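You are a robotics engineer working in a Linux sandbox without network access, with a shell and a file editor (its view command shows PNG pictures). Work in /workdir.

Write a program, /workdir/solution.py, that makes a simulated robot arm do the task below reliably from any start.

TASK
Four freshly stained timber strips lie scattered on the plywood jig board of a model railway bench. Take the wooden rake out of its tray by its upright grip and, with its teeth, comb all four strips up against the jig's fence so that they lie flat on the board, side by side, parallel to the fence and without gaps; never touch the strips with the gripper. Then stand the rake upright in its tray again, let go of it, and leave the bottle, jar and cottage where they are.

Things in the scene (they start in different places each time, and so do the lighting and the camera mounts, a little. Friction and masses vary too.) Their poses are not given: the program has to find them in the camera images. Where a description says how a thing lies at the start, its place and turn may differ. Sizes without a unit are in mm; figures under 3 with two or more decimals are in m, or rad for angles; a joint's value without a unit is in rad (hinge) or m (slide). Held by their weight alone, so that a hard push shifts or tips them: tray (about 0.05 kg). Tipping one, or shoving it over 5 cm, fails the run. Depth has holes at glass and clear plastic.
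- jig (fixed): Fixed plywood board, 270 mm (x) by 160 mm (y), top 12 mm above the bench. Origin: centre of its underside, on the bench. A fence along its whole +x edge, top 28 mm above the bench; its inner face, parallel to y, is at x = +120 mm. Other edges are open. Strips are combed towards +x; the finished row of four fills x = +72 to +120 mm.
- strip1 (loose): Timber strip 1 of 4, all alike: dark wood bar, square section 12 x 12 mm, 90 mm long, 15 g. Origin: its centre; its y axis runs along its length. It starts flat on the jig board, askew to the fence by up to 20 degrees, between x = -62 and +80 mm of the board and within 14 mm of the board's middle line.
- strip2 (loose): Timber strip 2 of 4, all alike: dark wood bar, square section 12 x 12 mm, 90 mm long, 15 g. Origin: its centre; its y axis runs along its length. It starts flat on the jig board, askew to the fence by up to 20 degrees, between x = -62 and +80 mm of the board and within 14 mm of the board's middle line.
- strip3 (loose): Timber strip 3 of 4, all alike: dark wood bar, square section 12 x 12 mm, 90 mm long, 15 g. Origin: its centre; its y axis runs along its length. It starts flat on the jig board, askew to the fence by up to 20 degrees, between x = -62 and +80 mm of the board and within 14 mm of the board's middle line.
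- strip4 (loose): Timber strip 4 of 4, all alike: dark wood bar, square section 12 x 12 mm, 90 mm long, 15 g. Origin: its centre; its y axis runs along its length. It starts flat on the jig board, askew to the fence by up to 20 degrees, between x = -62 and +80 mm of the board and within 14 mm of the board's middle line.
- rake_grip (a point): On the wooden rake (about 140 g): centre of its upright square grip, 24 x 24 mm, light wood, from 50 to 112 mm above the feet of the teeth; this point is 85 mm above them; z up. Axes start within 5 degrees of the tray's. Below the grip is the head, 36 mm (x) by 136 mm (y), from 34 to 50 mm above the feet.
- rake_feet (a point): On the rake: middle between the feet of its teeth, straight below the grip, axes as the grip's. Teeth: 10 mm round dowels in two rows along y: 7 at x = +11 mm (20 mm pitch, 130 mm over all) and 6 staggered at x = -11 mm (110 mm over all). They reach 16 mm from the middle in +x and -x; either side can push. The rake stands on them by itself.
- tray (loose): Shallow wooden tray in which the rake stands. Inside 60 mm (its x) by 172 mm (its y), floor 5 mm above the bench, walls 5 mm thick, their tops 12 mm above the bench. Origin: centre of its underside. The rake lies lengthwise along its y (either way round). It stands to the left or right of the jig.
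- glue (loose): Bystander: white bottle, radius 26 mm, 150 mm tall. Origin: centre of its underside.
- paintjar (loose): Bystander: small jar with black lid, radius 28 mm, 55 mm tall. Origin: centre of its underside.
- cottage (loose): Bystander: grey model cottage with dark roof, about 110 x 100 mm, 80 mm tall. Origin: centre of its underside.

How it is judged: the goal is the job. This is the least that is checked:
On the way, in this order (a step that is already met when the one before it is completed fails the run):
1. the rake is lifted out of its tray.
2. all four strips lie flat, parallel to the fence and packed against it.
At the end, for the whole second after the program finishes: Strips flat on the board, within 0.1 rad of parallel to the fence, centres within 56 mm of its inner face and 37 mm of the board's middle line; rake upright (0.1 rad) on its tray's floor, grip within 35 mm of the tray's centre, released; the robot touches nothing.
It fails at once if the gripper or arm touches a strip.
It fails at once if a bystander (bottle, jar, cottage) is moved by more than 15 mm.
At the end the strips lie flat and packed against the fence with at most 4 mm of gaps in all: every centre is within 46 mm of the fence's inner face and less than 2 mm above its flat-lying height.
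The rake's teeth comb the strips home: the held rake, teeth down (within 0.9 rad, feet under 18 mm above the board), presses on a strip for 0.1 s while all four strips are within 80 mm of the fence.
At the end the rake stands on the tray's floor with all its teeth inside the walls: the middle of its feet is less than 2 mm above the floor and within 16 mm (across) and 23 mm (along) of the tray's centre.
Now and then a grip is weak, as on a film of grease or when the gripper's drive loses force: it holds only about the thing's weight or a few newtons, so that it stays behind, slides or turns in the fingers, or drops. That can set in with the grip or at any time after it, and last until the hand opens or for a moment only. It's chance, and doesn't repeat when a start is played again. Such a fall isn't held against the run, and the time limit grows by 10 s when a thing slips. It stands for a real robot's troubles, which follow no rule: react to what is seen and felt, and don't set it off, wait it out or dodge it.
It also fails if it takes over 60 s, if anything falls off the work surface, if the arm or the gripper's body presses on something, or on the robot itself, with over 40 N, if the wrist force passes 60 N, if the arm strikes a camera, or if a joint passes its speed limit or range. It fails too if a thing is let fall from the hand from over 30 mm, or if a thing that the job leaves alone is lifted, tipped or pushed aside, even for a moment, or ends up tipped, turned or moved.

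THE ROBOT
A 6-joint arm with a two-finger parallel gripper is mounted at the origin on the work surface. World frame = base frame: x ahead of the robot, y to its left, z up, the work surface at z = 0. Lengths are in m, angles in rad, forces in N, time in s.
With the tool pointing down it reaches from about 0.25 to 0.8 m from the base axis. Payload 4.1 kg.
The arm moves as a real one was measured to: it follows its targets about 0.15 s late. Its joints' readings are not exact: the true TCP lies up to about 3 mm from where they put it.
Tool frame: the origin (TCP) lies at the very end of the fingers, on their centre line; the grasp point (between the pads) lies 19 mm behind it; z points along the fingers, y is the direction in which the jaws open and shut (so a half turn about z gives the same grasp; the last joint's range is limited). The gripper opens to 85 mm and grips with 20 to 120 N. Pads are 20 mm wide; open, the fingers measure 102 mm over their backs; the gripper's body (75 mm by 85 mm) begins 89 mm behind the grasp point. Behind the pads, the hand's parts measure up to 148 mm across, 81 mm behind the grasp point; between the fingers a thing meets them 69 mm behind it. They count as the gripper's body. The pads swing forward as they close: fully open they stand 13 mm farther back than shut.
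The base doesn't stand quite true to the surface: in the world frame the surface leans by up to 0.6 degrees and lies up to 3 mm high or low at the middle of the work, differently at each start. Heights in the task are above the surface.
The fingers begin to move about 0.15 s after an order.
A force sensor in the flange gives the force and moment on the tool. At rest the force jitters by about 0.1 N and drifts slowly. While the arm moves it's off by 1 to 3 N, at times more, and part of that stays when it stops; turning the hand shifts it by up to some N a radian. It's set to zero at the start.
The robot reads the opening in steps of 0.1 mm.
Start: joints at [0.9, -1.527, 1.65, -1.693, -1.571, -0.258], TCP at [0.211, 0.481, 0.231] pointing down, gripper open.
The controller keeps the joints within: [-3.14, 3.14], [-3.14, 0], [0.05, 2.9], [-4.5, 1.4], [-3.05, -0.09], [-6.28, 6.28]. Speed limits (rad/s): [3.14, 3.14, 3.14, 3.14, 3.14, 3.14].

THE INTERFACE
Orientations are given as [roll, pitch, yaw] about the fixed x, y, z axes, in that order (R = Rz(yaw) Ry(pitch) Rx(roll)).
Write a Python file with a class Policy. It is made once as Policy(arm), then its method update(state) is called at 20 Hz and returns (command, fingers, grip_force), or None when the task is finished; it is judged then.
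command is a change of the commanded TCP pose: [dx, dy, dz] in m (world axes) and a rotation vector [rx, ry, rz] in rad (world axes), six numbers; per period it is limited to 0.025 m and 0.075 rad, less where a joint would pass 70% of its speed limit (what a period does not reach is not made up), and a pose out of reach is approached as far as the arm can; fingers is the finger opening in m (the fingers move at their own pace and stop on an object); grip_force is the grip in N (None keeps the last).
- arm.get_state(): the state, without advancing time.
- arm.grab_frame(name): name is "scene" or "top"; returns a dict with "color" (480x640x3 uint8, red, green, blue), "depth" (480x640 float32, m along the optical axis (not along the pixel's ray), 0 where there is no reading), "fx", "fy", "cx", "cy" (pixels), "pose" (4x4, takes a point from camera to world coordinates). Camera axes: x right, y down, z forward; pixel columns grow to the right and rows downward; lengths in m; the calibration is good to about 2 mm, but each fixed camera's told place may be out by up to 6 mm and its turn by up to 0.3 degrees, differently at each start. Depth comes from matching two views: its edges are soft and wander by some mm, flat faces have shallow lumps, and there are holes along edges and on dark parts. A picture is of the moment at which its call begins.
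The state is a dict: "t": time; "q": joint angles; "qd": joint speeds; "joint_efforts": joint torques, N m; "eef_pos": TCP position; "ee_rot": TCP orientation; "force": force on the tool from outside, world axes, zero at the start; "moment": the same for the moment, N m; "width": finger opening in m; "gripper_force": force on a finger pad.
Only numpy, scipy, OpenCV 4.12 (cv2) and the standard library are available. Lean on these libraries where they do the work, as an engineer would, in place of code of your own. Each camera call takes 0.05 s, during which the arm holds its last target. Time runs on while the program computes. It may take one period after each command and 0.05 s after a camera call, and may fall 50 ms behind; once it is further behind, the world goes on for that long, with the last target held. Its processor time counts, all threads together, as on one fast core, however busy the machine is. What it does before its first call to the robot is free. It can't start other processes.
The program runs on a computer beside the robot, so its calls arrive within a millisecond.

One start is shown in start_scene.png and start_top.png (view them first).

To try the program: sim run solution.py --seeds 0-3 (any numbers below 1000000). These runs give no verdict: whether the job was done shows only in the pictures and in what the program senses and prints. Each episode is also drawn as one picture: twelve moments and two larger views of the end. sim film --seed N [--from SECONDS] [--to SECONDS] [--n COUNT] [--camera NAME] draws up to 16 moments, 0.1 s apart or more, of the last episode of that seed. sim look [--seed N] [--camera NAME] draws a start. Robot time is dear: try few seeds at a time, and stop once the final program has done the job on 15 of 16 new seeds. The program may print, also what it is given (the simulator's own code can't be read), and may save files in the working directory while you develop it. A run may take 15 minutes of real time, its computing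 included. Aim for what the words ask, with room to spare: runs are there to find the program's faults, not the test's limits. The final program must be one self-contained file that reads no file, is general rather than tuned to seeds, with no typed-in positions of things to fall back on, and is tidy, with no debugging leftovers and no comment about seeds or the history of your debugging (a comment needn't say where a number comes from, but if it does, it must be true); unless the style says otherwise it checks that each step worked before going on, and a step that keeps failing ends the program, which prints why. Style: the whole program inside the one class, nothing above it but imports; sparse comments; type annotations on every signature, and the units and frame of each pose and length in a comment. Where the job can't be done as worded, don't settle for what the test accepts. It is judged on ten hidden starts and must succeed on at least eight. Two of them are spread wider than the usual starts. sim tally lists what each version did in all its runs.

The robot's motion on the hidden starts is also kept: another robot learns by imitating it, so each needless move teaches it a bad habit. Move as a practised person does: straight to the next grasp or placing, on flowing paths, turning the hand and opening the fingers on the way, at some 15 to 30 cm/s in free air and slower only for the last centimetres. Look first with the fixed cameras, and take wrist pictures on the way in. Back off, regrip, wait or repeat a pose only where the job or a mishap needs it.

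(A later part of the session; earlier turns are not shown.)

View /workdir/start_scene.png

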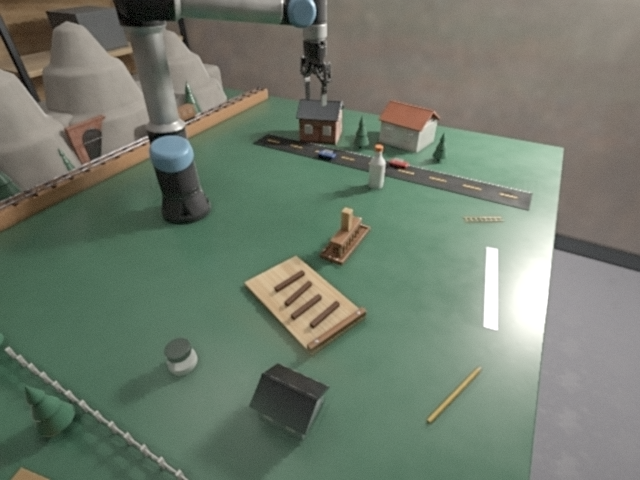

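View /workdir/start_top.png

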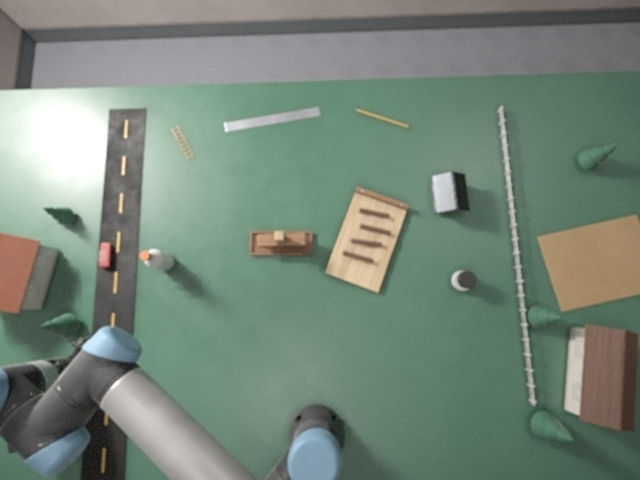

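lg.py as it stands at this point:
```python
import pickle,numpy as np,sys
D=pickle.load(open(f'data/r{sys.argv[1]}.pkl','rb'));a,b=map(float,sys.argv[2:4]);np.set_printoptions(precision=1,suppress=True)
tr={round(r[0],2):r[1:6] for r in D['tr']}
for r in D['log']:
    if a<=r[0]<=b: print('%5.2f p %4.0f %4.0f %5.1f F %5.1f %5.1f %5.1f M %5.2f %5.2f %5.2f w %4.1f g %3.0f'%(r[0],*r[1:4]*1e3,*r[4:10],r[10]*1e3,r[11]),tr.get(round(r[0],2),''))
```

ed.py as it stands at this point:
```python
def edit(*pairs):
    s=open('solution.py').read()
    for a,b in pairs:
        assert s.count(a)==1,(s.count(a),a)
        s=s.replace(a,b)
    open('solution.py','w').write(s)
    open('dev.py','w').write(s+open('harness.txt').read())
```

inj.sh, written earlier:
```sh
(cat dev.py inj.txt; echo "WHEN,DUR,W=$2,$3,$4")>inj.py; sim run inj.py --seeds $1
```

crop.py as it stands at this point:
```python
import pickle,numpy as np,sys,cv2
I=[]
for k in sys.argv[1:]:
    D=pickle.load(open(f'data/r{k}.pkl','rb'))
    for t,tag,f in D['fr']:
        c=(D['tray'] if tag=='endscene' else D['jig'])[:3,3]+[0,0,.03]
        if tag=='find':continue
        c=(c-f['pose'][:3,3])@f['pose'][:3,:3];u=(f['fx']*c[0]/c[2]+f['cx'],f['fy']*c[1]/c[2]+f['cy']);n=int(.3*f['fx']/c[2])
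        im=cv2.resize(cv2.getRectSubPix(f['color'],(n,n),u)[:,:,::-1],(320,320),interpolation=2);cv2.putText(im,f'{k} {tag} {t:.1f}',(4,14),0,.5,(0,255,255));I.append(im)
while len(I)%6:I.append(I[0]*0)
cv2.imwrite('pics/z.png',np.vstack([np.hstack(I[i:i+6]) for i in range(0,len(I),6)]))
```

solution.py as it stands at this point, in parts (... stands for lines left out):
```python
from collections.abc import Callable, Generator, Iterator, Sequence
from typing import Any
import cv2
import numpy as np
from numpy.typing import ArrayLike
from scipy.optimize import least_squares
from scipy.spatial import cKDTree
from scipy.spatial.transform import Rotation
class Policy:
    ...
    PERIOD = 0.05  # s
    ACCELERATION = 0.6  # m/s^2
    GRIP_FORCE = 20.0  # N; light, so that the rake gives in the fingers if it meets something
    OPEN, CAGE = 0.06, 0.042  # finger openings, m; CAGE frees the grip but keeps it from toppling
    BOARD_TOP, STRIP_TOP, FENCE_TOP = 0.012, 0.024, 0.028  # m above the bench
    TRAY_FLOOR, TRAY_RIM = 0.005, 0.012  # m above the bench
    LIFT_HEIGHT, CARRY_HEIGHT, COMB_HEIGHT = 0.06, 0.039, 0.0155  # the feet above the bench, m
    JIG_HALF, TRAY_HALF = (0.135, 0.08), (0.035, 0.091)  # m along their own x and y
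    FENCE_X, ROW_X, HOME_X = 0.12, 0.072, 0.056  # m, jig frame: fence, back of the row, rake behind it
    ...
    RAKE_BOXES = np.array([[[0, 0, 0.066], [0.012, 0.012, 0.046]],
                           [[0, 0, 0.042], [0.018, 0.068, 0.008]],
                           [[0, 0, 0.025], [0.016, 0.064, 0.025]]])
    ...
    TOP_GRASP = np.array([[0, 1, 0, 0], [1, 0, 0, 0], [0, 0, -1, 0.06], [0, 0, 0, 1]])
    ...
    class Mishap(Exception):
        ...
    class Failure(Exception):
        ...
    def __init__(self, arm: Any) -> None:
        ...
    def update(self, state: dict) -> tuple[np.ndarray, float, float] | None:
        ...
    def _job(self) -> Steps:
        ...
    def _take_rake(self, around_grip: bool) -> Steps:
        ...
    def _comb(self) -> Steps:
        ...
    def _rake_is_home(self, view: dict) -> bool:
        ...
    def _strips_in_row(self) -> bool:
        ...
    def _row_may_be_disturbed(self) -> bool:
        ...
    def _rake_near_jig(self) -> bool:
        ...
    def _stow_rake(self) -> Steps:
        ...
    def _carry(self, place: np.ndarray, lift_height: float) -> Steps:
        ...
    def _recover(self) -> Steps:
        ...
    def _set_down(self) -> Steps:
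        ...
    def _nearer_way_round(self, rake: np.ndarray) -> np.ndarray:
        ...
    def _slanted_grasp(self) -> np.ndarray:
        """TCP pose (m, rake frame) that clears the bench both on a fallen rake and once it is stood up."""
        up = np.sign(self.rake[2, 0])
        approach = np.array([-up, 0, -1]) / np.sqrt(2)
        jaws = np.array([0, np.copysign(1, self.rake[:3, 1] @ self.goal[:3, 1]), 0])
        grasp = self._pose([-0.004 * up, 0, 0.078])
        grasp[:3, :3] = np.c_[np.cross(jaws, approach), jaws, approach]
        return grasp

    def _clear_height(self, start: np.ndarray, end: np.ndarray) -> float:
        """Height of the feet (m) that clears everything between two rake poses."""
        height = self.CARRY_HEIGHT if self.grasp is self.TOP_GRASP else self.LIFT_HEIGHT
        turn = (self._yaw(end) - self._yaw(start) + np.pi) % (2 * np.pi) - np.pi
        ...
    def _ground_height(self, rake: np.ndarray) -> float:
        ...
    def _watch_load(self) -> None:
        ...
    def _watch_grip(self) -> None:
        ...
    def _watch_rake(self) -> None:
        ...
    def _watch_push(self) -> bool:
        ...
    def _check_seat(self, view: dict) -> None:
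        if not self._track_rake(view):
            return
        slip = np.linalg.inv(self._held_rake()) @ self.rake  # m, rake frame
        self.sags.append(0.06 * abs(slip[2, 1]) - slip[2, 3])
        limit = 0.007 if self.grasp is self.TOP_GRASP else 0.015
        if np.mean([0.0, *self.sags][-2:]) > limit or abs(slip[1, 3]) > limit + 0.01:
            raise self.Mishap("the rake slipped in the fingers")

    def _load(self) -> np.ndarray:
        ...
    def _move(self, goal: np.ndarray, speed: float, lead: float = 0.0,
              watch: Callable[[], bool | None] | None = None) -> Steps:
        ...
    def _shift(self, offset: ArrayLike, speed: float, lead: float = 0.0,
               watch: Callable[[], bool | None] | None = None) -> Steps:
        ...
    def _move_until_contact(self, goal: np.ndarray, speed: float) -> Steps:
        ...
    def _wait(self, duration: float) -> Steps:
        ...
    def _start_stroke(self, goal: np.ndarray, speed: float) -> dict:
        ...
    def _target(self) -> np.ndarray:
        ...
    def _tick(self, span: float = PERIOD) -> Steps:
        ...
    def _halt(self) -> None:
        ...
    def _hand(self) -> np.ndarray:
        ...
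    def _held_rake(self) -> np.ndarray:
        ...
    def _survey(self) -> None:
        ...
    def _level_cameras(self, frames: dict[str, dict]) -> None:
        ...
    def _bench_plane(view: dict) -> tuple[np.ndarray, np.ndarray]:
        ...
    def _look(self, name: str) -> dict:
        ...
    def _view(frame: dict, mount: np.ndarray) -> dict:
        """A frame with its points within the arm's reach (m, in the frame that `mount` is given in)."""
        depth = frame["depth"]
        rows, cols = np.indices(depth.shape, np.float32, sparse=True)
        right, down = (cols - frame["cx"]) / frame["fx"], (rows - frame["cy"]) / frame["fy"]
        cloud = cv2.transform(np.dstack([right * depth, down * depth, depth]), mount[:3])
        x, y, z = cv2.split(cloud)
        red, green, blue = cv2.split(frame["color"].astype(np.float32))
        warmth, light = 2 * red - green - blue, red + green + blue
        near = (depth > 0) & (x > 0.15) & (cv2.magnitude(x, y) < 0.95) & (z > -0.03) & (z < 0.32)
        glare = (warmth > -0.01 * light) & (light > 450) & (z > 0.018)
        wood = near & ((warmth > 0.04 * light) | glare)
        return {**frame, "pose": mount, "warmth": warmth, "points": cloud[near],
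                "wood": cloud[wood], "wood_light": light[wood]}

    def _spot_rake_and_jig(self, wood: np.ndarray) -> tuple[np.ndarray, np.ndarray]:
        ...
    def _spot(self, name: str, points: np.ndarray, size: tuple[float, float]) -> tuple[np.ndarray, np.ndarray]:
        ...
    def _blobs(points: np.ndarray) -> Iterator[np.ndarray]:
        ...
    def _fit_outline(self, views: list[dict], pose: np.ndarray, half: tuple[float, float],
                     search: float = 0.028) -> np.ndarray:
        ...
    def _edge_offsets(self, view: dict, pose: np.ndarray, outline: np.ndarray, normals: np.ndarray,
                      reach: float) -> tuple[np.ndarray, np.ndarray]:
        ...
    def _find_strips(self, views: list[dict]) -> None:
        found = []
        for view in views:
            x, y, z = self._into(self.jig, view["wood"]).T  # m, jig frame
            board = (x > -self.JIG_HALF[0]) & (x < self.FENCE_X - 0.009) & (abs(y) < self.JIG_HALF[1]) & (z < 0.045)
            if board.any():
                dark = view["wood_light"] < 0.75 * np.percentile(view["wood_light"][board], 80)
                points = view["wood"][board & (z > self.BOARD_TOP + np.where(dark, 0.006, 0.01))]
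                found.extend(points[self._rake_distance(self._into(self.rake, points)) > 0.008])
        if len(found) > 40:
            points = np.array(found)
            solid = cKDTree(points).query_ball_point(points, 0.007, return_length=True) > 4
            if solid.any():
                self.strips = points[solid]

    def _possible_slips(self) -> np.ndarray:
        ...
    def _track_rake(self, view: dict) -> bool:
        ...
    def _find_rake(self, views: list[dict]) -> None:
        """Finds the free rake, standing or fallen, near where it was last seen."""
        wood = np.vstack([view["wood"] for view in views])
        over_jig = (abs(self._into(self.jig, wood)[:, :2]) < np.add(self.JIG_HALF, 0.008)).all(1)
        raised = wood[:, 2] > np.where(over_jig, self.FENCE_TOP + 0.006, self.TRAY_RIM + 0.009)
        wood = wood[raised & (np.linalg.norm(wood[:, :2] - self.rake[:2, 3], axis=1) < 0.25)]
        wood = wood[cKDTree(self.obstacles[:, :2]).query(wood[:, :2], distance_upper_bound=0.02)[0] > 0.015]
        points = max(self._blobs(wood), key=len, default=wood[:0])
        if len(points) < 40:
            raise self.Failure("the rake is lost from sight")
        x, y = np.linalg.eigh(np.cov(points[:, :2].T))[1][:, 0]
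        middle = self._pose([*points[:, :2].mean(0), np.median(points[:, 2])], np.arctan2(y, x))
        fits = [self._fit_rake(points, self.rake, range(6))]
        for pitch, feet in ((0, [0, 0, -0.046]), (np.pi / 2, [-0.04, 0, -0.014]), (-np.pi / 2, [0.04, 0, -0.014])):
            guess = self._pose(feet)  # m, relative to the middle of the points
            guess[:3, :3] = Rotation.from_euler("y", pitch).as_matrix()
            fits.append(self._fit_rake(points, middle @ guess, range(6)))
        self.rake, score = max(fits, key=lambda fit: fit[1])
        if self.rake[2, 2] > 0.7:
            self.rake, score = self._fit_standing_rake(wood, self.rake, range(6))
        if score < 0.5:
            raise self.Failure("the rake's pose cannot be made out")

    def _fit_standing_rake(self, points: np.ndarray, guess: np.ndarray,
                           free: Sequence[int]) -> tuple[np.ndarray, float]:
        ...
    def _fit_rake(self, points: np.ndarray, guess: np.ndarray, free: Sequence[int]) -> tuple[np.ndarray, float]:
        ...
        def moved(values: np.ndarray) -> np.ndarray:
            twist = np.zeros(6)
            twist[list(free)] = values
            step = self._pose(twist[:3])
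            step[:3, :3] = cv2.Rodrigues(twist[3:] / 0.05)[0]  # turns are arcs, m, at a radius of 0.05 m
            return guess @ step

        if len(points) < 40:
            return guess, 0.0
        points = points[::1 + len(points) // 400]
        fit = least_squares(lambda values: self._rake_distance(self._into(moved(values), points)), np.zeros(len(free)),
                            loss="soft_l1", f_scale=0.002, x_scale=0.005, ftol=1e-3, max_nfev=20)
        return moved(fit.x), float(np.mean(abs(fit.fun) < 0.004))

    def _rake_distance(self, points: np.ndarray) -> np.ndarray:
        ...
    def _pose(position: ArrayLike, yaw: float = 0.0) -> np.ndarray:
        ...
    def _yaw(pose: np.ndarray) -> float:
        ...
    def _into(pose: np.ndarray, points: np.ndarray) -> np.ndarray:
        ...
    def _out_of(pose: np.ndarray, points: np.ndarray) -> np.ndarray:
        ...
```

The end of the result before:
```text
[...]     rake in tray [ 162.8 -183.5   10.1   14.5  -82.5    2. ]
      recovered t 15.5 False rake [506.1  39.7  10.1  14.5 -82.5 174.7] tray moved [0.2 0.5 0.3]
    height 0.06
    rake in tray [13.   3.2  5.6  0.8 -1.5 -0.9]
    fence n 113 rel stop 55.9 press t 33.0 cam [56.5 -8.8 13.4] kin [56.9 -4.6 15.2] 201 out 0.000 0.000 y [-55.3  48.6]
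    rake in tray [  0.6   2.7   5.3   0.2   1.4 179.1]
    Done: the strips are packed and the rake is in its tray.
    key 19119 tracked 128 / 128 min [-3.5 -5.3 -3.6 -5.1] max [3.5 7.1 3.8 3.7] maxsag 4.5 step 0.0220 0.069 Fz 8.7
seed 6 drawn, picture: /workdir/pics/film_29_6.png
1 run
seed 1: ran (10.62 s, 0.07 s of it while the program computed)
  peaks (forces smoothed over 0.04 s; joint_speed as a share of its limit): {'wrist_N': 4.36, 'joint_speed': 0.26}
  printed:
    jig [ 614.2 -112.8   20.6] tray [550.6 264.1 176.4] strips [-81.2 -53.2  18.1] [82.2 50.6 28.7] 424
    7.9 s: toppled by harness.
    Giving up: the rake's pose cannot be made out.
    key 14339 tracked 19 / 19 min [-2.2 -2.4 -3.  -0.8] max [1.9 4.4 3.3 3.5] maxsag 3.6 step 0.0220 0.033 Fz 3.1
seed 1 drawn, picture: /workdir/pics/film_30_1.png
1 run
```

```bash
cd /workdir; python3 lg.py 95561 8.5 10; cat > t2.py <<'E'
import pickle
exec(open('dev.py').read())
I=[]
for k,n in ((19119,2),(14339,1)):
    D=pickle.load(open(f'data/r{k}.pkl','rb'));p=Base(None);p.jig=D['jig'];p.tray=D['tray']
    for t,tag,f in [x for x in D['fr'] if x[1]=='find'][:n]:
        v=p._view(f,D['mounts']['scene']);c=np.array([.46,(p.jig[1,3]+p.tray[1,3])/2,.02])
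        l=p._into(v['pose'],c);u=(f['fx']*l[0]/l[2]+f['cx'],f['fy']*l[1]/l[2]+f['cy'])
        a=cv2.resize(cv2.getRectSubPix(f['color'],(140,140),u)[:,:,::-1],(480,480),interpolation=2)
        b=np.zeros((480,960,3),'u1')
        for q in v['wood']-c*[1,1,0]:
            if abs(q[:2]).max()<.15:
                col=cv2.applyColorMap(np.uint8([[np.clip(q[2]/.05,0,1)*255]]),cv2.COLORMAP_TURBO)[0,0].tolist()
                cv2.circle(b,(int(240+q[0]*1600),int(240-q[1]*1600)),2,col,-1)
                if abs(q[1])<.08:cv2.circle(b,(int(720+(q[0]+.2*q[1])*1600),int(400-q[2]*1600)),1,col,-1)
        I.append(np.hstack([a,b]))
cv2.imwrite('pics/z.png',np.vstack(I))
E
python3 t2.py
```

View /workdir/pics/z.png

```text
 8.53 p  588  -15  96.6 F   0.4  -0.5  -0.1 M -0.00  0.01  0.01 w 42.1 g   0 
 8.57 p  588  -15  96.6 F   0.4  -0.3   0.0 M -0.01  0.01  0.02 w 42.1 g   0 [  1.    7.3  -9.1 -24.3  -0.5]
 8.78 p  588  -15  96.6 F   0.3  -0.6  -0.1 M -0.01  0.01  0.02 w 42.1 g   0 
 8.82 p  588  -15  96.6 F   0.3  -0.3   0.1 M  0.00  0.00  0.01 w 42.1 g   0 
 8.88 p  588  -15  96.2 F   0.0  -0.0   0.5 M  0.03  0.02  0.01 w 42.1 g   0 
 8.93 p  589  -16  95.0 F  -0.4   0.2   0.5 M  0.03  0.03  0.02 w 42.1 g   0 
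 8.97 p  589  -17  92.6 F  -0.5   0.0   0.8 M  0.02  0.02  0.01 w 42.1 g   0 
 9.03 p  590  -18  88.8 F   0.5   0.6   0.7 M  0.01  0.01  0.01 w 42.1 g   0 
 9.07 p  591  -20  84.4 F   0.6  -0.1   0.6 M -0.03  0.00  0.00 w 42.1 g   0 
 9.12 p  592  -22  80.2 F   0.3  -1.3   0.6 M -0.05 -0.01  0.01 w 42.1 g   0 
 9.18 p  592  -23  76.9 F  -0.0  -0.3  -0.2 M -0.05 -0.02  0.01 w 42.1 g   0 
 9.22 p  593  -24  74.7 F   0.4  -0.2  -0.3 M -0.04 -0.02  0.00 w 36.0 g   0 
 9.28 p  593  -25  73.5 F   0.2  -0.5  -0.2 M -0.05 -0.01  0.00 w 28.6 g   0 
 9.32 p  593  -25  73.0 F   0.6   0.3   5.9 M  0.38 -0.00 -0.02 w 23.4 g  24 
 9.38 p  593  -25  73.0 F  -2.4   1.4   8.9 M  0.57  0.96 -0.00 w 23.4 g  24 [1.  4.3 0.5 0.4 0.8]
 9.47 p  593  -25  73.0 F  -2.8   1.6   7.7 M  0.58  0.96  0.00 w 23.4 g  24 [ 1.   3.4 -0.2  1.3 -0.3]
 9.57 p  593  -25  73.4 F   0.3  -0.3  -1.2 M -0.02  0.03  0.02 w 23.8 g   7 [ 1.   3.7 -1.4 -0.1 -1.4]
 9.68 p  593  -25  79.0 F   0.1  -0.4  -0.6 M  0.02  0.19  0.02 w 23.8 g   3 
 9.72 p  593  -25  83.3 F   0.6  -0.4  -0.6 M -0.03 -0.03  0.03 w 23.8 g   3 
 9.78 p  593  -25  88.3 F   0.0   0.0   1.0 M  0.05  0.24  0.02 w 23.8 g   3 
 9.82 p  593  -25  91.7 F  -0.6   0.1   0.6 M  0.06  0.26  0.02 w 23.8 g   3 
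 9.88 p  593  -24  93.6 F   0.4  -0.2   0.3 M  0.05  0.17  0.03 w 23.8 g   2 [  1.    3.   -1.  -20.4  -0.6]
 9.97 p  593  -24  95.1 F   0.4  -0.2  -0.2 M  0.01  0.09  0.03 w 23.8 g   2
```

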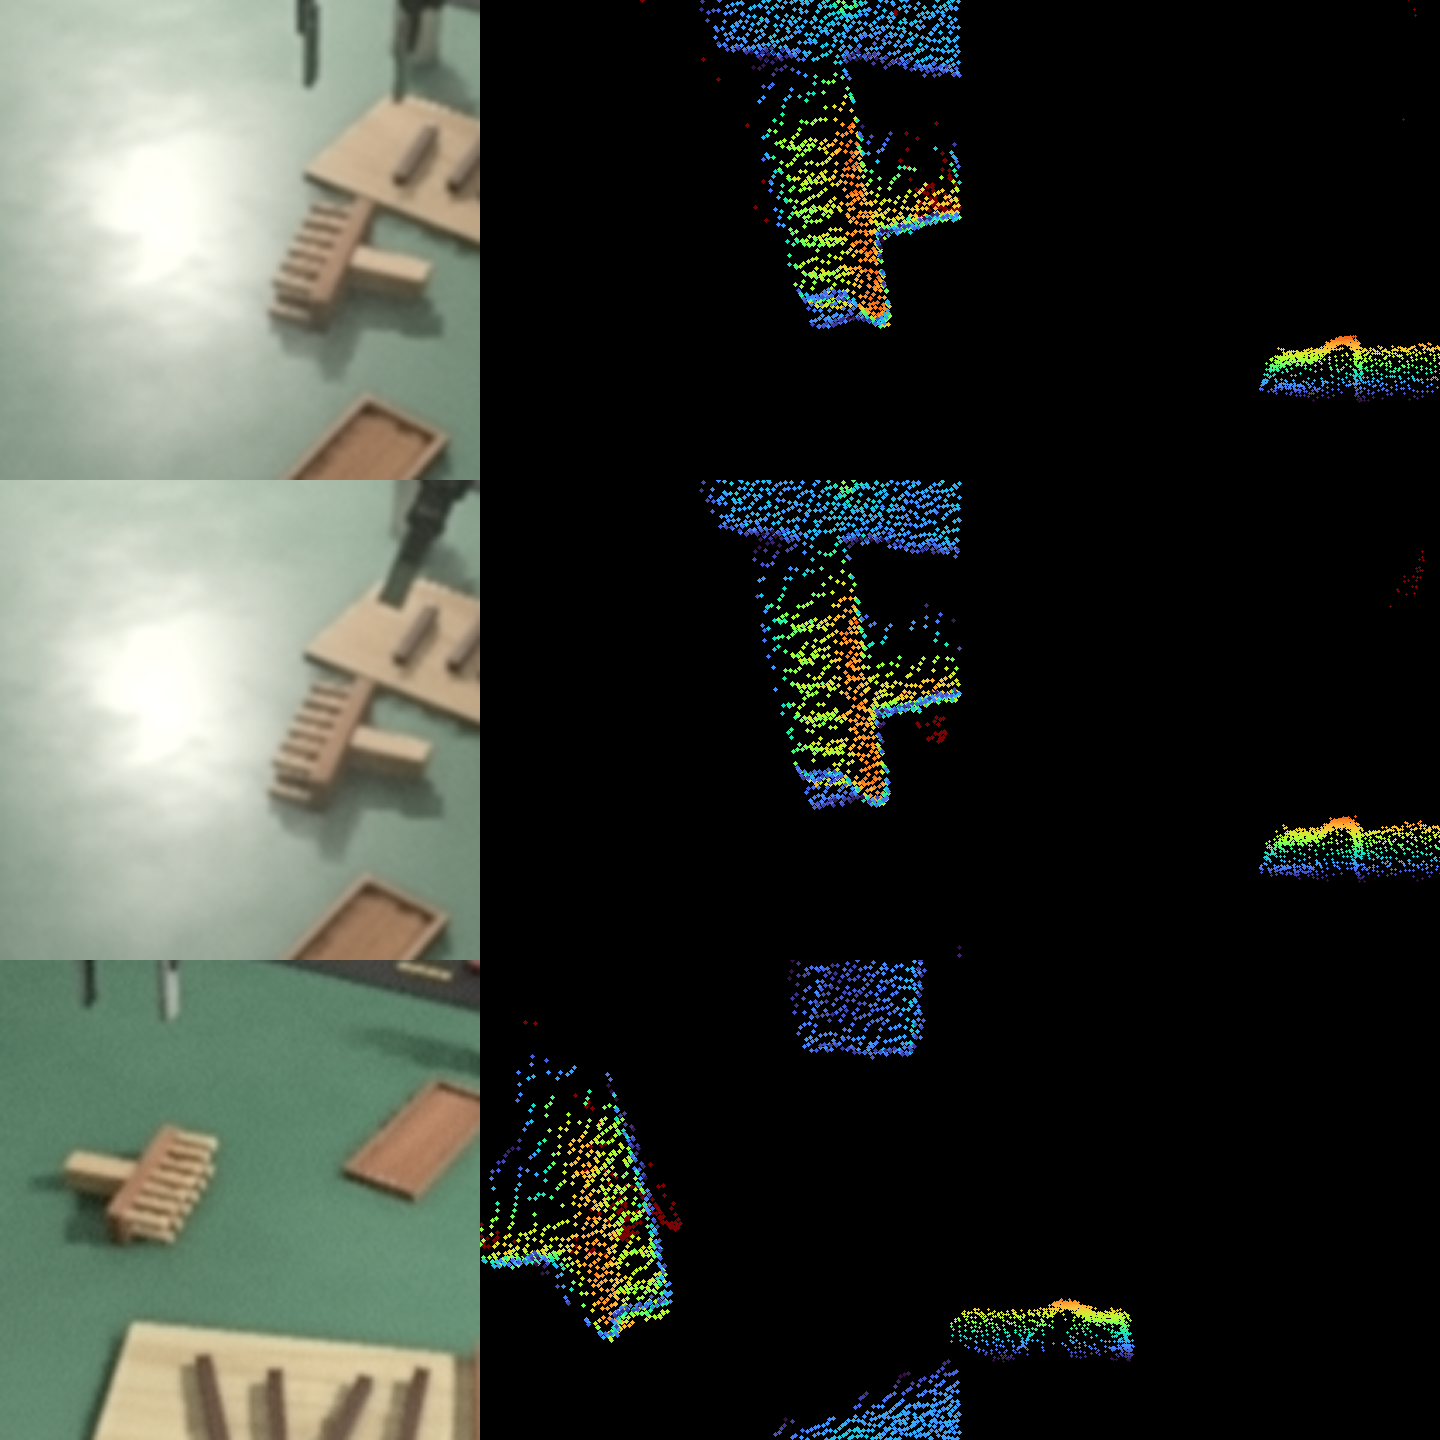

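```bash
cd /workdir; python3 - <<'E'
from ed import edit
edit(('''        return {**frame, "pose": mount, "warmth": warmth, "points": cloud[near],
                "wood": cloud[wood], "wood_light": light[wood]}
''','''        slope = cv2.magnitude(cv2.Sobel(depth, -1, 1, 0), cv2.Sobel(depth, -1, 0, 1)) / 8
        smeared = slope > 0.008 * depth
        return {**frame, "pose": mount, "warmth": warmth, "points": cloud[near],
                "wood": cloud[wood], "wood_light": light[wood], "wood_smeared": smeared[wood]}
'''),
('''        wood = np.vstack([view["wood"] for view in views])
''','''        wood = np.vstack([view["wood"][~view["wood_smeared"]] for view in views])
        wood = wood[wood[:, 2] < self._hand()[2, 3] - 0.015]
'''),
('''        fits = [self._fit_rake(points, self.rake, range(6))]
        for pitch, feet in ((0, [0, 0, -0.046]), (np.pi / 2, [-0.04, 0, -0.014]), (-np.pi / 2, [0.04, 0, -0.014])):
            guess = self._pose(feet)  # m, relative to the middle of the points
            guess[:3, :3] = Rotation.from_euler("y", pitch).as_matrix()
            fits.append(self._fit_rake(points, middle @ guess, range(6)))
        self.rake, score = max(fits, key=lambda fit: fit[1])
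        if self.rake[2, 2] > 0.7:
            self.rake, score = self._fit_standing_rake(wood, self.rake, range(6))
''','''        if np.percentile(points[:, 2], 97) > 0.075:
            guesses = [self._fit_rake(points, guess, range(6))[0]
                       for guess in (self.rake, middle @ self._pose([0, 0, -0.046]))]
            fits = [self._fit_standing_rake(wood, guess, range(6)) for guess in guesses if guess[2, 2] > 0.7]
        else:
            fits = []
            for side in (1, -1):
                lying = self._pose([-0.04 * side, 0, -0.014])  # m, relative to the middle of the points
                lying[:3, :3] = Rotation.from_euler("y", side * np.pi / 2).as_matrix()
                fits.append(self._fit_rake(points, middle @ lying, [0, 1, 2, 3]))
        self.rake, score = max(fits, key=lambda fit: fit[1], default=(self.rake, 0.0))
'''),
('''                points = view["wood"][board & (z > self.BOARD_TOP + np.where(dark, 0.006, 0.01))]
                found.extend(points[self._rake_distance(self._into(self.rake, points)) > 0.008])
''','''                points = view["wood"][board & (z > self.BOARD_TOP + np.where(dark, 0.006, 0.01))]
                sight_lines = points + np.linspace(0, 0.15, 16)[:, None, None] * (view["pose"][:3, 3] - points)
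                found.extend(points[self._rake_distance(self._into(self.rake, sight_lines)).min(0) > 0.008])
'''))
E
cat > t3.py <<'E'
import pickle,glob,os
exec(open('dev.py').read())
for fn in sorted(glob.glob('data/r*.pkl'),key=os.path.getmtime)[1:]:
    D=pickle.load(open(fn,'rb'));p=Base(None);p.jig=D['jig'];p.tray=D['tray'];n={'19119':2,'14339':9,'73798':1}.get(fn[6:-4],0)
    for i,(t,tag,f) in enumerate([x for x in D['fr'] if x[1] in('find','endscene')]):
        v=p._view(f,D['mounts']['scene']);p._hand=lambda:p._pose([0,0,.18 if i<n else .14])
        p.rake=p._pose([.46,(p.jig[1,3]+p.tray[1,3])/2,0]) if i<n else p.tray@p._pose([0,0,.006])
        sc=[];o=Base._fit_rake;p._fit_rake=lambda *a:(lambda r:(sc.append((len(a[0]),round(r[1],2))),r)[1])(o(p,*a))
        try:p._find_rake([v]);print(fn,sh(p.rake if i<n else np.linalg.inv(p.tray)@p.rake),sc[-2:])
        except Exception as e:print(fn,e,sc)
E
python3 t3.py
```

```text
data/r58940.pkl [-2.8 -1.   7.   0.7  5.7  5.5] [(273, 0.82), (273, 0.82)]
data/r58940.pkl [-3.5 -3.   5.  -0.7  3.9  8.3] [(315, 0.84), (315, 0.84)]
data/r41130.pkl [-2.8 -1.1  4.5  0.5  0.9 -1.9] [(386, 0.98), (386, 0.98)]
data/r41130.pkl [-2.4 -1.9  4.7 -0.7  1.6 -1.2] [(401, 1.0), (399, 0.99)]
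data/r14372.pkl [ 1.3  0.9  5.1  0.4 -1.7 -0.4] [(726, 0.8), (724, 0.8)]
data/r14372.pkl [ 0.8  2.3  5.4  1.7 -2.1 -2.5] [(741, 0.74), (739, 0.74)]
data/r69105.pkl [ 3.9  1.5  5.8  0.7 -1.3 -1.9] [(820, 0.99), (820, 0.99)]
data/r69105.pkl [ 2.3  0.8  5.2  0.6  0.3 -0. ] [(802, 1.0), (802, 1.0)]
data/r1601.pkl [-5.5 -1.8  4.9  0.2  0.4  0.4] [(850, 1.0), (850, 1.0)]
data/r1601.pkl [-6.3 -0.2  4.2  0.6  1.   1.2] [(878, 1.0), (878, 1.0)]
data/r10587.pkl [-1.3  3.7  6.6  2.1  1.9  0.6] [(310, 0.86), (310, 0.86)]
data/r10587.pkl [-1.3  1.5  4.7  0.4  2.3 -0.5] [(318, 0.85), (318, 0.85)]
data/r37244.pkl [1.7 1.  4.9 0.8 4.9 1.9] [(282, 0.84), (282, 0.84)]
data/r37244.pkl [ 2.   1.   5.1  0.5  2.6 -7. ] [(285, 0.82), (285, 0.82)]
data/r15995.pkl [ 4.9 -0.3  5.1  0.  -2.9 -0.5] [(584, 0.83), (583, 0.84)]
data/r15995.pkl [ 4.2 -1.4  4.8 -0.8 -2.1 -0.7] [(613, 0.82), (604, 0.85)]
data/r73798.pkl [ 613.2 -110.3   -0.6    2.3    4.6    5.8] [(550, 0.81), (545, 0.78)]
data/r73798.pkl [-0.8 -1.   5.7  0.1 -2.5 -2.8] [(310, 0.83), (310, 0.83)]
data/r73798.pkl [-2.1 -1.5  5.2 -0.1 -2.7 -1.6] [(305, 0.83), (305, 0.83)]
data/r95391.pkl [ 4.   1.2  4.8 -0.5 -0.4 -0.9] [(772, 1.0), (772, 1.0)]
data/r95391.pkl [ 4.4  1.9  5.2 -1.  -0.3  1. ] [(838, 1.0), (835, 0.99)]
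data/r46439.pkl [-2.1 -1.   4.4 -1.1  1.  -1.5] [(426, 0.99), (426, 0.99)]
data/r46439.pkl [-1.3 -2.6  5.  -1.3 -0.1 -1.6] [(382, 0.99), (382, 0.99)]
data/r54113.pkl [-6.  -2.3  4.6 -0.8  1.4  1. ] [(372, 0.98), (372, 0.98)]
data/r54113.pkl [-4.8 -0.7  4.3  1.3 -0.3  1.8] [(363, 0.84), (362, 0.85)]
data/r3407.pkl [-0.9 -0.7  4.4  0.3 -2.   0.5] [(435, 0.81), (435, 0.81)]
data/r3407.pkl [-0.7 -0.5  4.7  0.4 -1.8  0.3] [(493, 1.0), (492, 1.0)]
data/r95561.pkl [-3.3 -2.2  7.1  0.  -0.5 -1.5] [(392, 0.97), (391, 0.97)]
data/r95561.pkl [-3.2 -1.3  6.6  0.8 -1.2 -2.7] [(362, 0.98), (360, 0.98)]
data/r19119.pkl [ 518.8   39.5   18.8 -169.   -90.     0. ] [(436, 0.59), (436, 0.79)]
data/r19119.pkl [ 506.6   23.2   16.8 -170.7  -90.     0. ] [(373, 0.64), (373, 0.78)]
data/r19119.pkl [13.7  4.5  5.6  0.9 -2.2 -0.2] [(710, 0.71), (710, 0.71)]
data/r19119.pkl [ 0.7  3.4  5.2  0.4 -1.6 -2. ] [(724, 0.75), (724, 0.75)]
data/r19119.pkl [-0.3  3.   5.3 -0.  -0.6 -0.4] [(725, 0.79), (723, 0.8)]
data/r14339.pkl [417.6  62.2  15.3 171.8  90.    0. ] [(375, 0.84), (375, 0.67)]
data/r14339.pkl [413.9  66.9  16.1 167.2  90.    0. ] [(335, 0.91), (335, 0.66)]
<sys>:0: UserWarning: Gimbal lock detected. Setting third angle to zero since it is not possible to uniquely determine all angles.
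```

```bash
cd /workdir; python3 - <<'E'
from ed import edit
s=open('solution.py').read()
a=s.index('        wood = np.vstack([view["wood"][~view');b=s.index('        if len(points) < 40:\n            raise')
edit((s[a:b],'''        wood, smeared = (np.concatenate([view[key] for view in views]) for key in ("wood", "wood_smeared"))
        over_jig = (abs(self._into(self.jig, wood)[:, :2]) < np.add(self.JIG_HALF, 0.008)).all(1)
        chosen = ((wood[:, 2] > np.where(over_jig, self.FENCE_TOP + 0.006, self.TRAY_RIM + 0.009))
                  & (wood[:, 2] < self._hand()[2, 3] - 0.01)
                  & (np.linalg.norm(wood[:, :2] - self.rake[:2, 3], axis=1) < 0.25))
        chosen[chosen] = cKDTree(self.obstacles[:, :2]).query(wood[chosen, :2], distance_upper_bound=0.02)[0] > 0.015
        wood, sharp = wood[chosen], wood[chosen & ~smeared]
        points = max(self._blobs(sharp), key=len, default=sharp[:0])
'''),
('''        if np.percentile(points[:, 2], 97) > 0.075:
''','''        if np.median(points[:, 2]) > 0.041 and np.percentile(wood[:, 2], 95) > 0.08:
'''),
('''                fits.append(self._fit_rake(points, middle @ lying, [0, 1, 2, 3]))
''','''                rake, score = self._fit_rake(points, middle @ lying, [0, 1, 2, 3])
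                close = self._rake_distance(self._into(rake, wood)) < 0.02
                fits.append((self._fit_rake(wood[close], rake, [0, 1, 2, 3])[0], score))
'''),('slope > 0.008','slope > 0.009'))
E
python3 t3.py 2>/dev/null| cut -c6- 
```

```bash
cd /workdir; (cat dev.py top.txt; echo D=-1)>inj.py; sim run inj.py --seeds 1; sh inj.sh 14 4.2 9 .0255; sh inj.sh 13 3.8 9 .0255
```

```text
r58940.pkl [-0.8 -0.6  6.5  0.  -1.  -3.5] [(447, 0.69), (423, 0.74)]
r58940.pkl [  -0.2   -1.9    5.1    0.3    0.7 -177.7] [(473, 0.94), (479, 0.95)]
r41130.pkl [-2.1 -2.4  4.3  0.3  0.2 -1.6] [(554, 0.92), (549, 0.93)]
r41130.pkl [-2.3 -3.1  4.5 -1.   1.8 -0.7] [(569, 0.95), (570, 0.94)]
r14372.pkl [ 1.   0.3  5.1  0.3 -1.4 -0.1] [(1023, 0.95), (1017, 0.94)]
r14372.pkl [ 1.   2.   5.2  1.3 -1.9 -1.2] [(1036, 0.95), (1028, 0.96)]
r69105.pkl [ 4.7  1.1  5.8  0.5 -1.5 -1.2] [(1080, 0.95), (1077, 0.94)]
r69105.pkl [ 3.2  0.9  5.2  0.9 -0.1  0.7] [(1095, 0.96), (1090, 0.96)]
r1601.pkl [-4.6 -2.6  4.9  0.   0.2  0.8] [(1151, 0.95), (1131, 0.97)]
r1601.pkl [-6.  -1.2  4.4  0.4  0.9  0.9] [(1193, 0.95), (1178, 0.95)]
r10587.pkl [-3.6  3.9  6.2  1.8  1.1  0.1] [(485, 0.67), (465, 0.76)]
r10587.pkl [-3.3  1.6  4.5  0.1  1.6 -2.5] [(503, 0.77), (482, 0.75)]
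r37244.pkl [ 0.   1.5  5.1  0.7  4.5 -2.4] [(471, 0.68), (443, 0.73)]
r37244.pkl [ 1.5  1.4  4.9  0.8  1.4 -1.6] [(477, 0.69), (452, 0.72)]
r15995.pkl [ 3.4  0.1  5.1  0.1 -1.8 -0.2] [(870, 0.97), (873, 0.96)]
r15995.pkl [  4.   -1.    4.6   0.8   1.8 180. ] [(875, 0.98), (875, 0.98)]
r73798.pkl [613.6 -88.6  -0.3  -1.1   1.5 179.4] [(820, 0.96), (831, 0.96)]
r73798.pkl [-1.9  0.1  6.   0.4  0.4 -1. ] [(492, 0.69), (464, 0.72)]
r73798.pkl [-2.2  0.1  6.   0.6  1.1  1.7] [(464, 0.71), (439, 0.73)]
r95391.pkl [ 4.2  0.9  4.7 -0.6 -0.3 -0.4] [(1056, 0.94), (1051, 0.97)]
r95391.pkl [ 4.3  2.3  5.2 -0.6  0.1  0.7] [(1088, 0.97), (1084, 0.96)]
r46439.pkl [-2.1 -1.9  4.4 -1.2  1.1 -1.8] [(579, 0.94), (575, 0.94)]
r46439.pkl [-0.9 -3.   4.6 -1.1 -0.4 -1.8] [(554, 0.91), (547, 0.93)]
r54113.pkl [-5.8 -2.3  4.3 -0.3  1.4  1.1] [(527, 0.94), (522, 0.95)]
r54113.pkl [-4.2 -1.8  4.1  0.9 -0.4  2. ] [(507, 0.93), (515, 0.92)]
r3407.pkl [-1.4 -1.1  4.2  0.2 -1.  -0.6] [(663, 0.95), (682, 0.93)]
r3407.pkl [ 0.1 -1.3  4.7  0.2 -2.   0.3] [(724, 0.94), (711, 0.93)]
r95561.pkl [-3.1 -2.4  7.1  0.  -0.5 -1.3] [(526, 0.92), (512, 0.93)]
r95561.pkl [-3.2 -1.6  6.1  0.3 -0.7 -2. ] [(512, 0.93), (515, 0.93)]
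r19119.pkl [ 507.2   40.5   16.  -170.8  -90.     0. ] [(500, 0.74), (689, 0.72)]
r19119.pkl [ 506.    40.3   15.6 -171.   -90.     0. ] [(459, 0.7), (665, 0.74)]
r19119.pkl [13.2  3.5  5.6  0.6 -1.9 -0.4] [(1010, 0.96), (1013, 0.97)]
r19119.pkl [ 0.5  2.9  5.1  0.3 -1.4 -1. ] [(1032, 0.95), (1032, 0.95)]
r19119.pkl [ 0.4  2.6  5.5 -0.1 -1.2 -0.8] [(1022, 0.96), (1025, 0.96)]
r14339.pkl [412.1  69.7  14.8 165.4  90.    0. ] [(389, 0.67), (534, 0.62)]
r14339.pkl [413.5  68.1  14.9 166.1  90.    0. ] [(340, 0.67), (564, 0.59)]
```

```text
seed 1: stopped at 10.84 s: the arm or the gripper's body pressed on something with over 40 N (10.84 s, 0.07 s of it while the program computed)
  peaks (forces smoothed over 0.04 s; joint_speed as a share of its limit): {'wrist_N': 44.16, 'joint_speed': 0.6}
  printed:
    /workdir/inj.py:219: UserWarning: Gimbal lock detected. Setting third angle to zero since it is not possible to uniquely determine all angles.
      self._find_rake(views)
    /workdir/inj.py:84: UserWarning: Gimbal lock detected. Setting third angle to zero since it is not possible to uniquely determine all angles.
      around_grip = yield from self._recover()
    jig [ 614.2 -112.8   20.6] tray [550.6 264.1 176.4] strips [-81.2 -53.2  18.1] [82.2 50.6 28.7] 424
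    7.9 s: toppled by harness.
    rake in tray [123.1 202.9  15.1 -20.1  90.    0. ]
      recovered t 9.1 False rake [413.2  70.9  15.1 164.2  90.    0. ] tray moved [-0.3 -0.1 -0.6]
seed 1 drawn, picture: /workdir/pics/film_31_1.png
1 run
seed 14: ran (16.92 s, 0.07 s of it while the program computed)
  peaks (forces smoothed over 0.04 s; joint_speed as a share of its limit): {'wrist_N': 18.37, 'joint_speed': 0.28}
  printed:
    jig [ 491.9 -251.2   16.7] tray [610.7 201.1  10.1] strips [-72.3 -45.9  18. ] [84.6 56.  29.3] 468
    inject at 7.3667
    fence n 370 rel stop 61.1 press t 8.7 cam [60.1  3.3 14.2] kin [62.8  4.3 16.6] 411 out 0.000 0.000 y [-52.3  53. ]
    9.2 s: the rake slipped in the fingers.
      recovered t 10.1 True rake [ 541.9 -231.2   12.     0.     0.    16.6] tray moved [ 0.3  0.6 -0.1]
    rake in tray [-1.1  0.4  5.6 -0.6 -2.4  0.6]
    Done: the strips are packed and the rake is in its tray.
    key 7554 tracked 64 / 64 min [ -5.9  -8.1 -23.9  -1.5] max [0.5 3.7 4.8 3.8] maxsag 24.4 step 0.0220 0.017 Fz 9.5
seed 14 drawn, picture: /workdir/pics/film_32_14.png
1 run
seed 13: ran (21.51 s, 0.06 s of it while the program computed)
  peaks (forces smoothed over 0.04 s; joint_speed as a share of its limit): {'wrist_N': 14.24, 'joint_speed': 0.2}
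  printed:
    jig [538.8 -19.2 -11. ] tray [596.7 250.9 157.1] strips [-76.1 -46.2  18. ] [97.6 56.3 29. ] 404
    inject at 6.8583
    fence n 300 rel stop 57.5 press t 7.2 cam [60.   3.5 13.7] kin [57.7  5.1 15.5] 270 out 0.000 0.000 y [-38.   51.9]
    7.8 s: the rake slipped in the fingers.
      recovered t 8.8 True rake [596.9 -41.5  25.  -10.8   0.  -12. ] tray moved [-0.7 -0.2  0. ]
    10.0 s: the fingers have no firm hold of the rake.
    rake in tray [-108.4  281.    12.9   -0.1   -2.5 -169.8]
      recovered t 11.3 False rake [588.6 -50.1  12.    0.    0.  -12.6] tray moved [-0.1 -0.2  0.1]
    fence n 317 rel stop 57.2 press t 16.9 cam [59.3  6.4 14.6] kin [56.9  9.  14.6] 274 out 0.000 0.000 y [-40.8  53.4]
    rake in tray [ -2.9   0.8   6.7  -0.7   1.9 177.8]
    Done: the strips are packed and the rake is in its tray.
    key 95561 tracked 60 / 60 min [  1.2 -39.6 -24.  -12. ] max [17.4  4.8  2.9  2.2] maxsag 25.4 step 0.0220 0.031 Fz 3.7
seed 13 drawn, picture: /workdir/pics/film_33_13.png
1 run
```

```bash
cd /workdir; python3 - <<'E'
from ed import edit
edit(('''        if np.median(points[:, 2]) > 0.041 and np.percentile(wood[:, 2], 95) > 0.08:
''','''        upright_grip = (np.linalg.norm(wood[:, :2] - middle[:2, 3], axis=1) < 0.06) & (abs(wood[:, 2] - 0.1) < 0.03)
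        if upright_grip.sum() > 30:
'''),
('''        grasp[:3, :3] = np.c_[np.cross(jaws, approach), jaws, approach]
''','''        grasp[:3, :3] = np.c_[np.cross(jaws, approach), jaws, approach]
        tip, wrist = self._out_of(self.rake @ grasp, np.array([[0, 0, 0], [0, 0, -0.26]]))
        if np.hypot(*wrist[:2]) < 0.32:
            raise self.Failure("the fallen rake lies too near the arm's base to be picked up")
        if np.linalg.norm(self.strips - tip, axis=1).min() < 0.05:
            raise self.Failure("the fallen rake cannot be picked up without touching a strip")
'''),
('''        if not self._track_rake(view):
            return
''','''        if not self._track_rake(view):
            self.rake = self._held_rake()
            return
'''))
s=open('dev.py').read().replace("        if upright_grip.sum()","        print(upright_grip.sum(),end=' ')\n        if upright_grip.sum()")
open('dev.py','w').write(s)
E
python3 t3.py 2>/dev/null | awk '{printf "%s ",$1}'; echo; python3 -c "
from ed import edit;edit()"; awk 'length>120' solution.py; sim run solution.py --seeds 100-107
```

```text
145 165 144 151 271 271 253 254 294 296 153 161 159 167 219 240 214 171 148 261 269 148 128 134 128 190 201 0 0 296 286 284 0 0 120 138 data/r95561.pkl 154 151 
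seed 100: ran (14.48 s, 0.08 s of it while the program computed)
  peaks (forces smoothed over 0.04 s; joint_speed as a share of its limit): {'wrist_N': 10.4, 'joint_speed': 0.31}
  printed:
    Done: the strips are packed and the rake is in its tray.
seed 101: ran (12.22 s, 0.07 s of it while the program computed)
  peaks (forces smoothed over 0.04 s; joint_speed as a share of its limit): {'wrist_N': 12.33, 'joint_speed': 0.27}
  printed:
    Done: the strips are packed and the rake is in its tray.
seed 102: ran (16.32 s, 0.07 s of it while the program computed)
  peaks (forces smoothed over 0.04 s; joint_speed as a share of its limit): {'wrist_N': 11.14, 'joint_speed': 0.28}
  printed:
    4.3 s: the fingers have no firm hold of the rake.
    Done: the strips are packed and the rake is in its tray.
seed 103: ran (14.02 s, 0.07 s of it while the program computed)
  peaks (forces smoothed over 0.04 s; joint_speed as a share of its limit): {'wrist_N': 10.37, 'joint_speed': 0.25}
  printed:
    Done: the strips are packed and the rake is in its tray.
seed 104: ran (12.82 s, 0.07 s of it while the program computed)
  peaks (forces smoothed over 0.04 s; joint_speed as a share of its limit): {'wrist_N': 11.56, 'joint_speed': 0.28}
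  printed:
    Done: the strips are packed and the rake is in its tray.
seed 105: ran (14.62 s, 0.07 s of it while the program computed)
  peaks (forces smoothed over 0.04 s; joint_speed as a share of its limit): {'wrist_N': 13.24, 'joint_speed': 0.29}
  printed:
    Done: the strips are packed and the rake is in its tray.
seed 106: ran (13.18 s, 0.08 s of it while the program computed)
  peaks (forces smoothed over 0.04 s; joint_speed as a share of its limit): {'wrist_N': 8.82, 'joint_speed': 0.2}
  printed:
    Done: the strips are packed and the rake is in its tray.
seed 107: ran (12.7 s, 0.05 s of it while the program computed)
  peaks (forces smoothed over 0.04 s; joint_speed as a share of its limit): {'wrist_N': 11.12, 'joint_speed': 0.33}
  printed:
    Done: the strips are packed and the rake is in its tray.
seed 100 drawn, picture: /workdir/pics/film_41_100.png
seed 101 drawn, picture: /workdir/pics/film_41_101.png
seed 102 drawn, picture: /workdir/pics/film_41_102.png
seed 103 drawn, picture: /workdir/pics/film_41_103.png
seed 104 drawn, picture: /workdir/pics/film_41_104.png
seed 105 drawn, picture: /workdir/pics/film_41_105.png
seed 106 drawn, picture: /workdir/pics/film_41_106.png
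seed 107 drawn, picture: /workdir/pics/film_41_107.png
8 run
```

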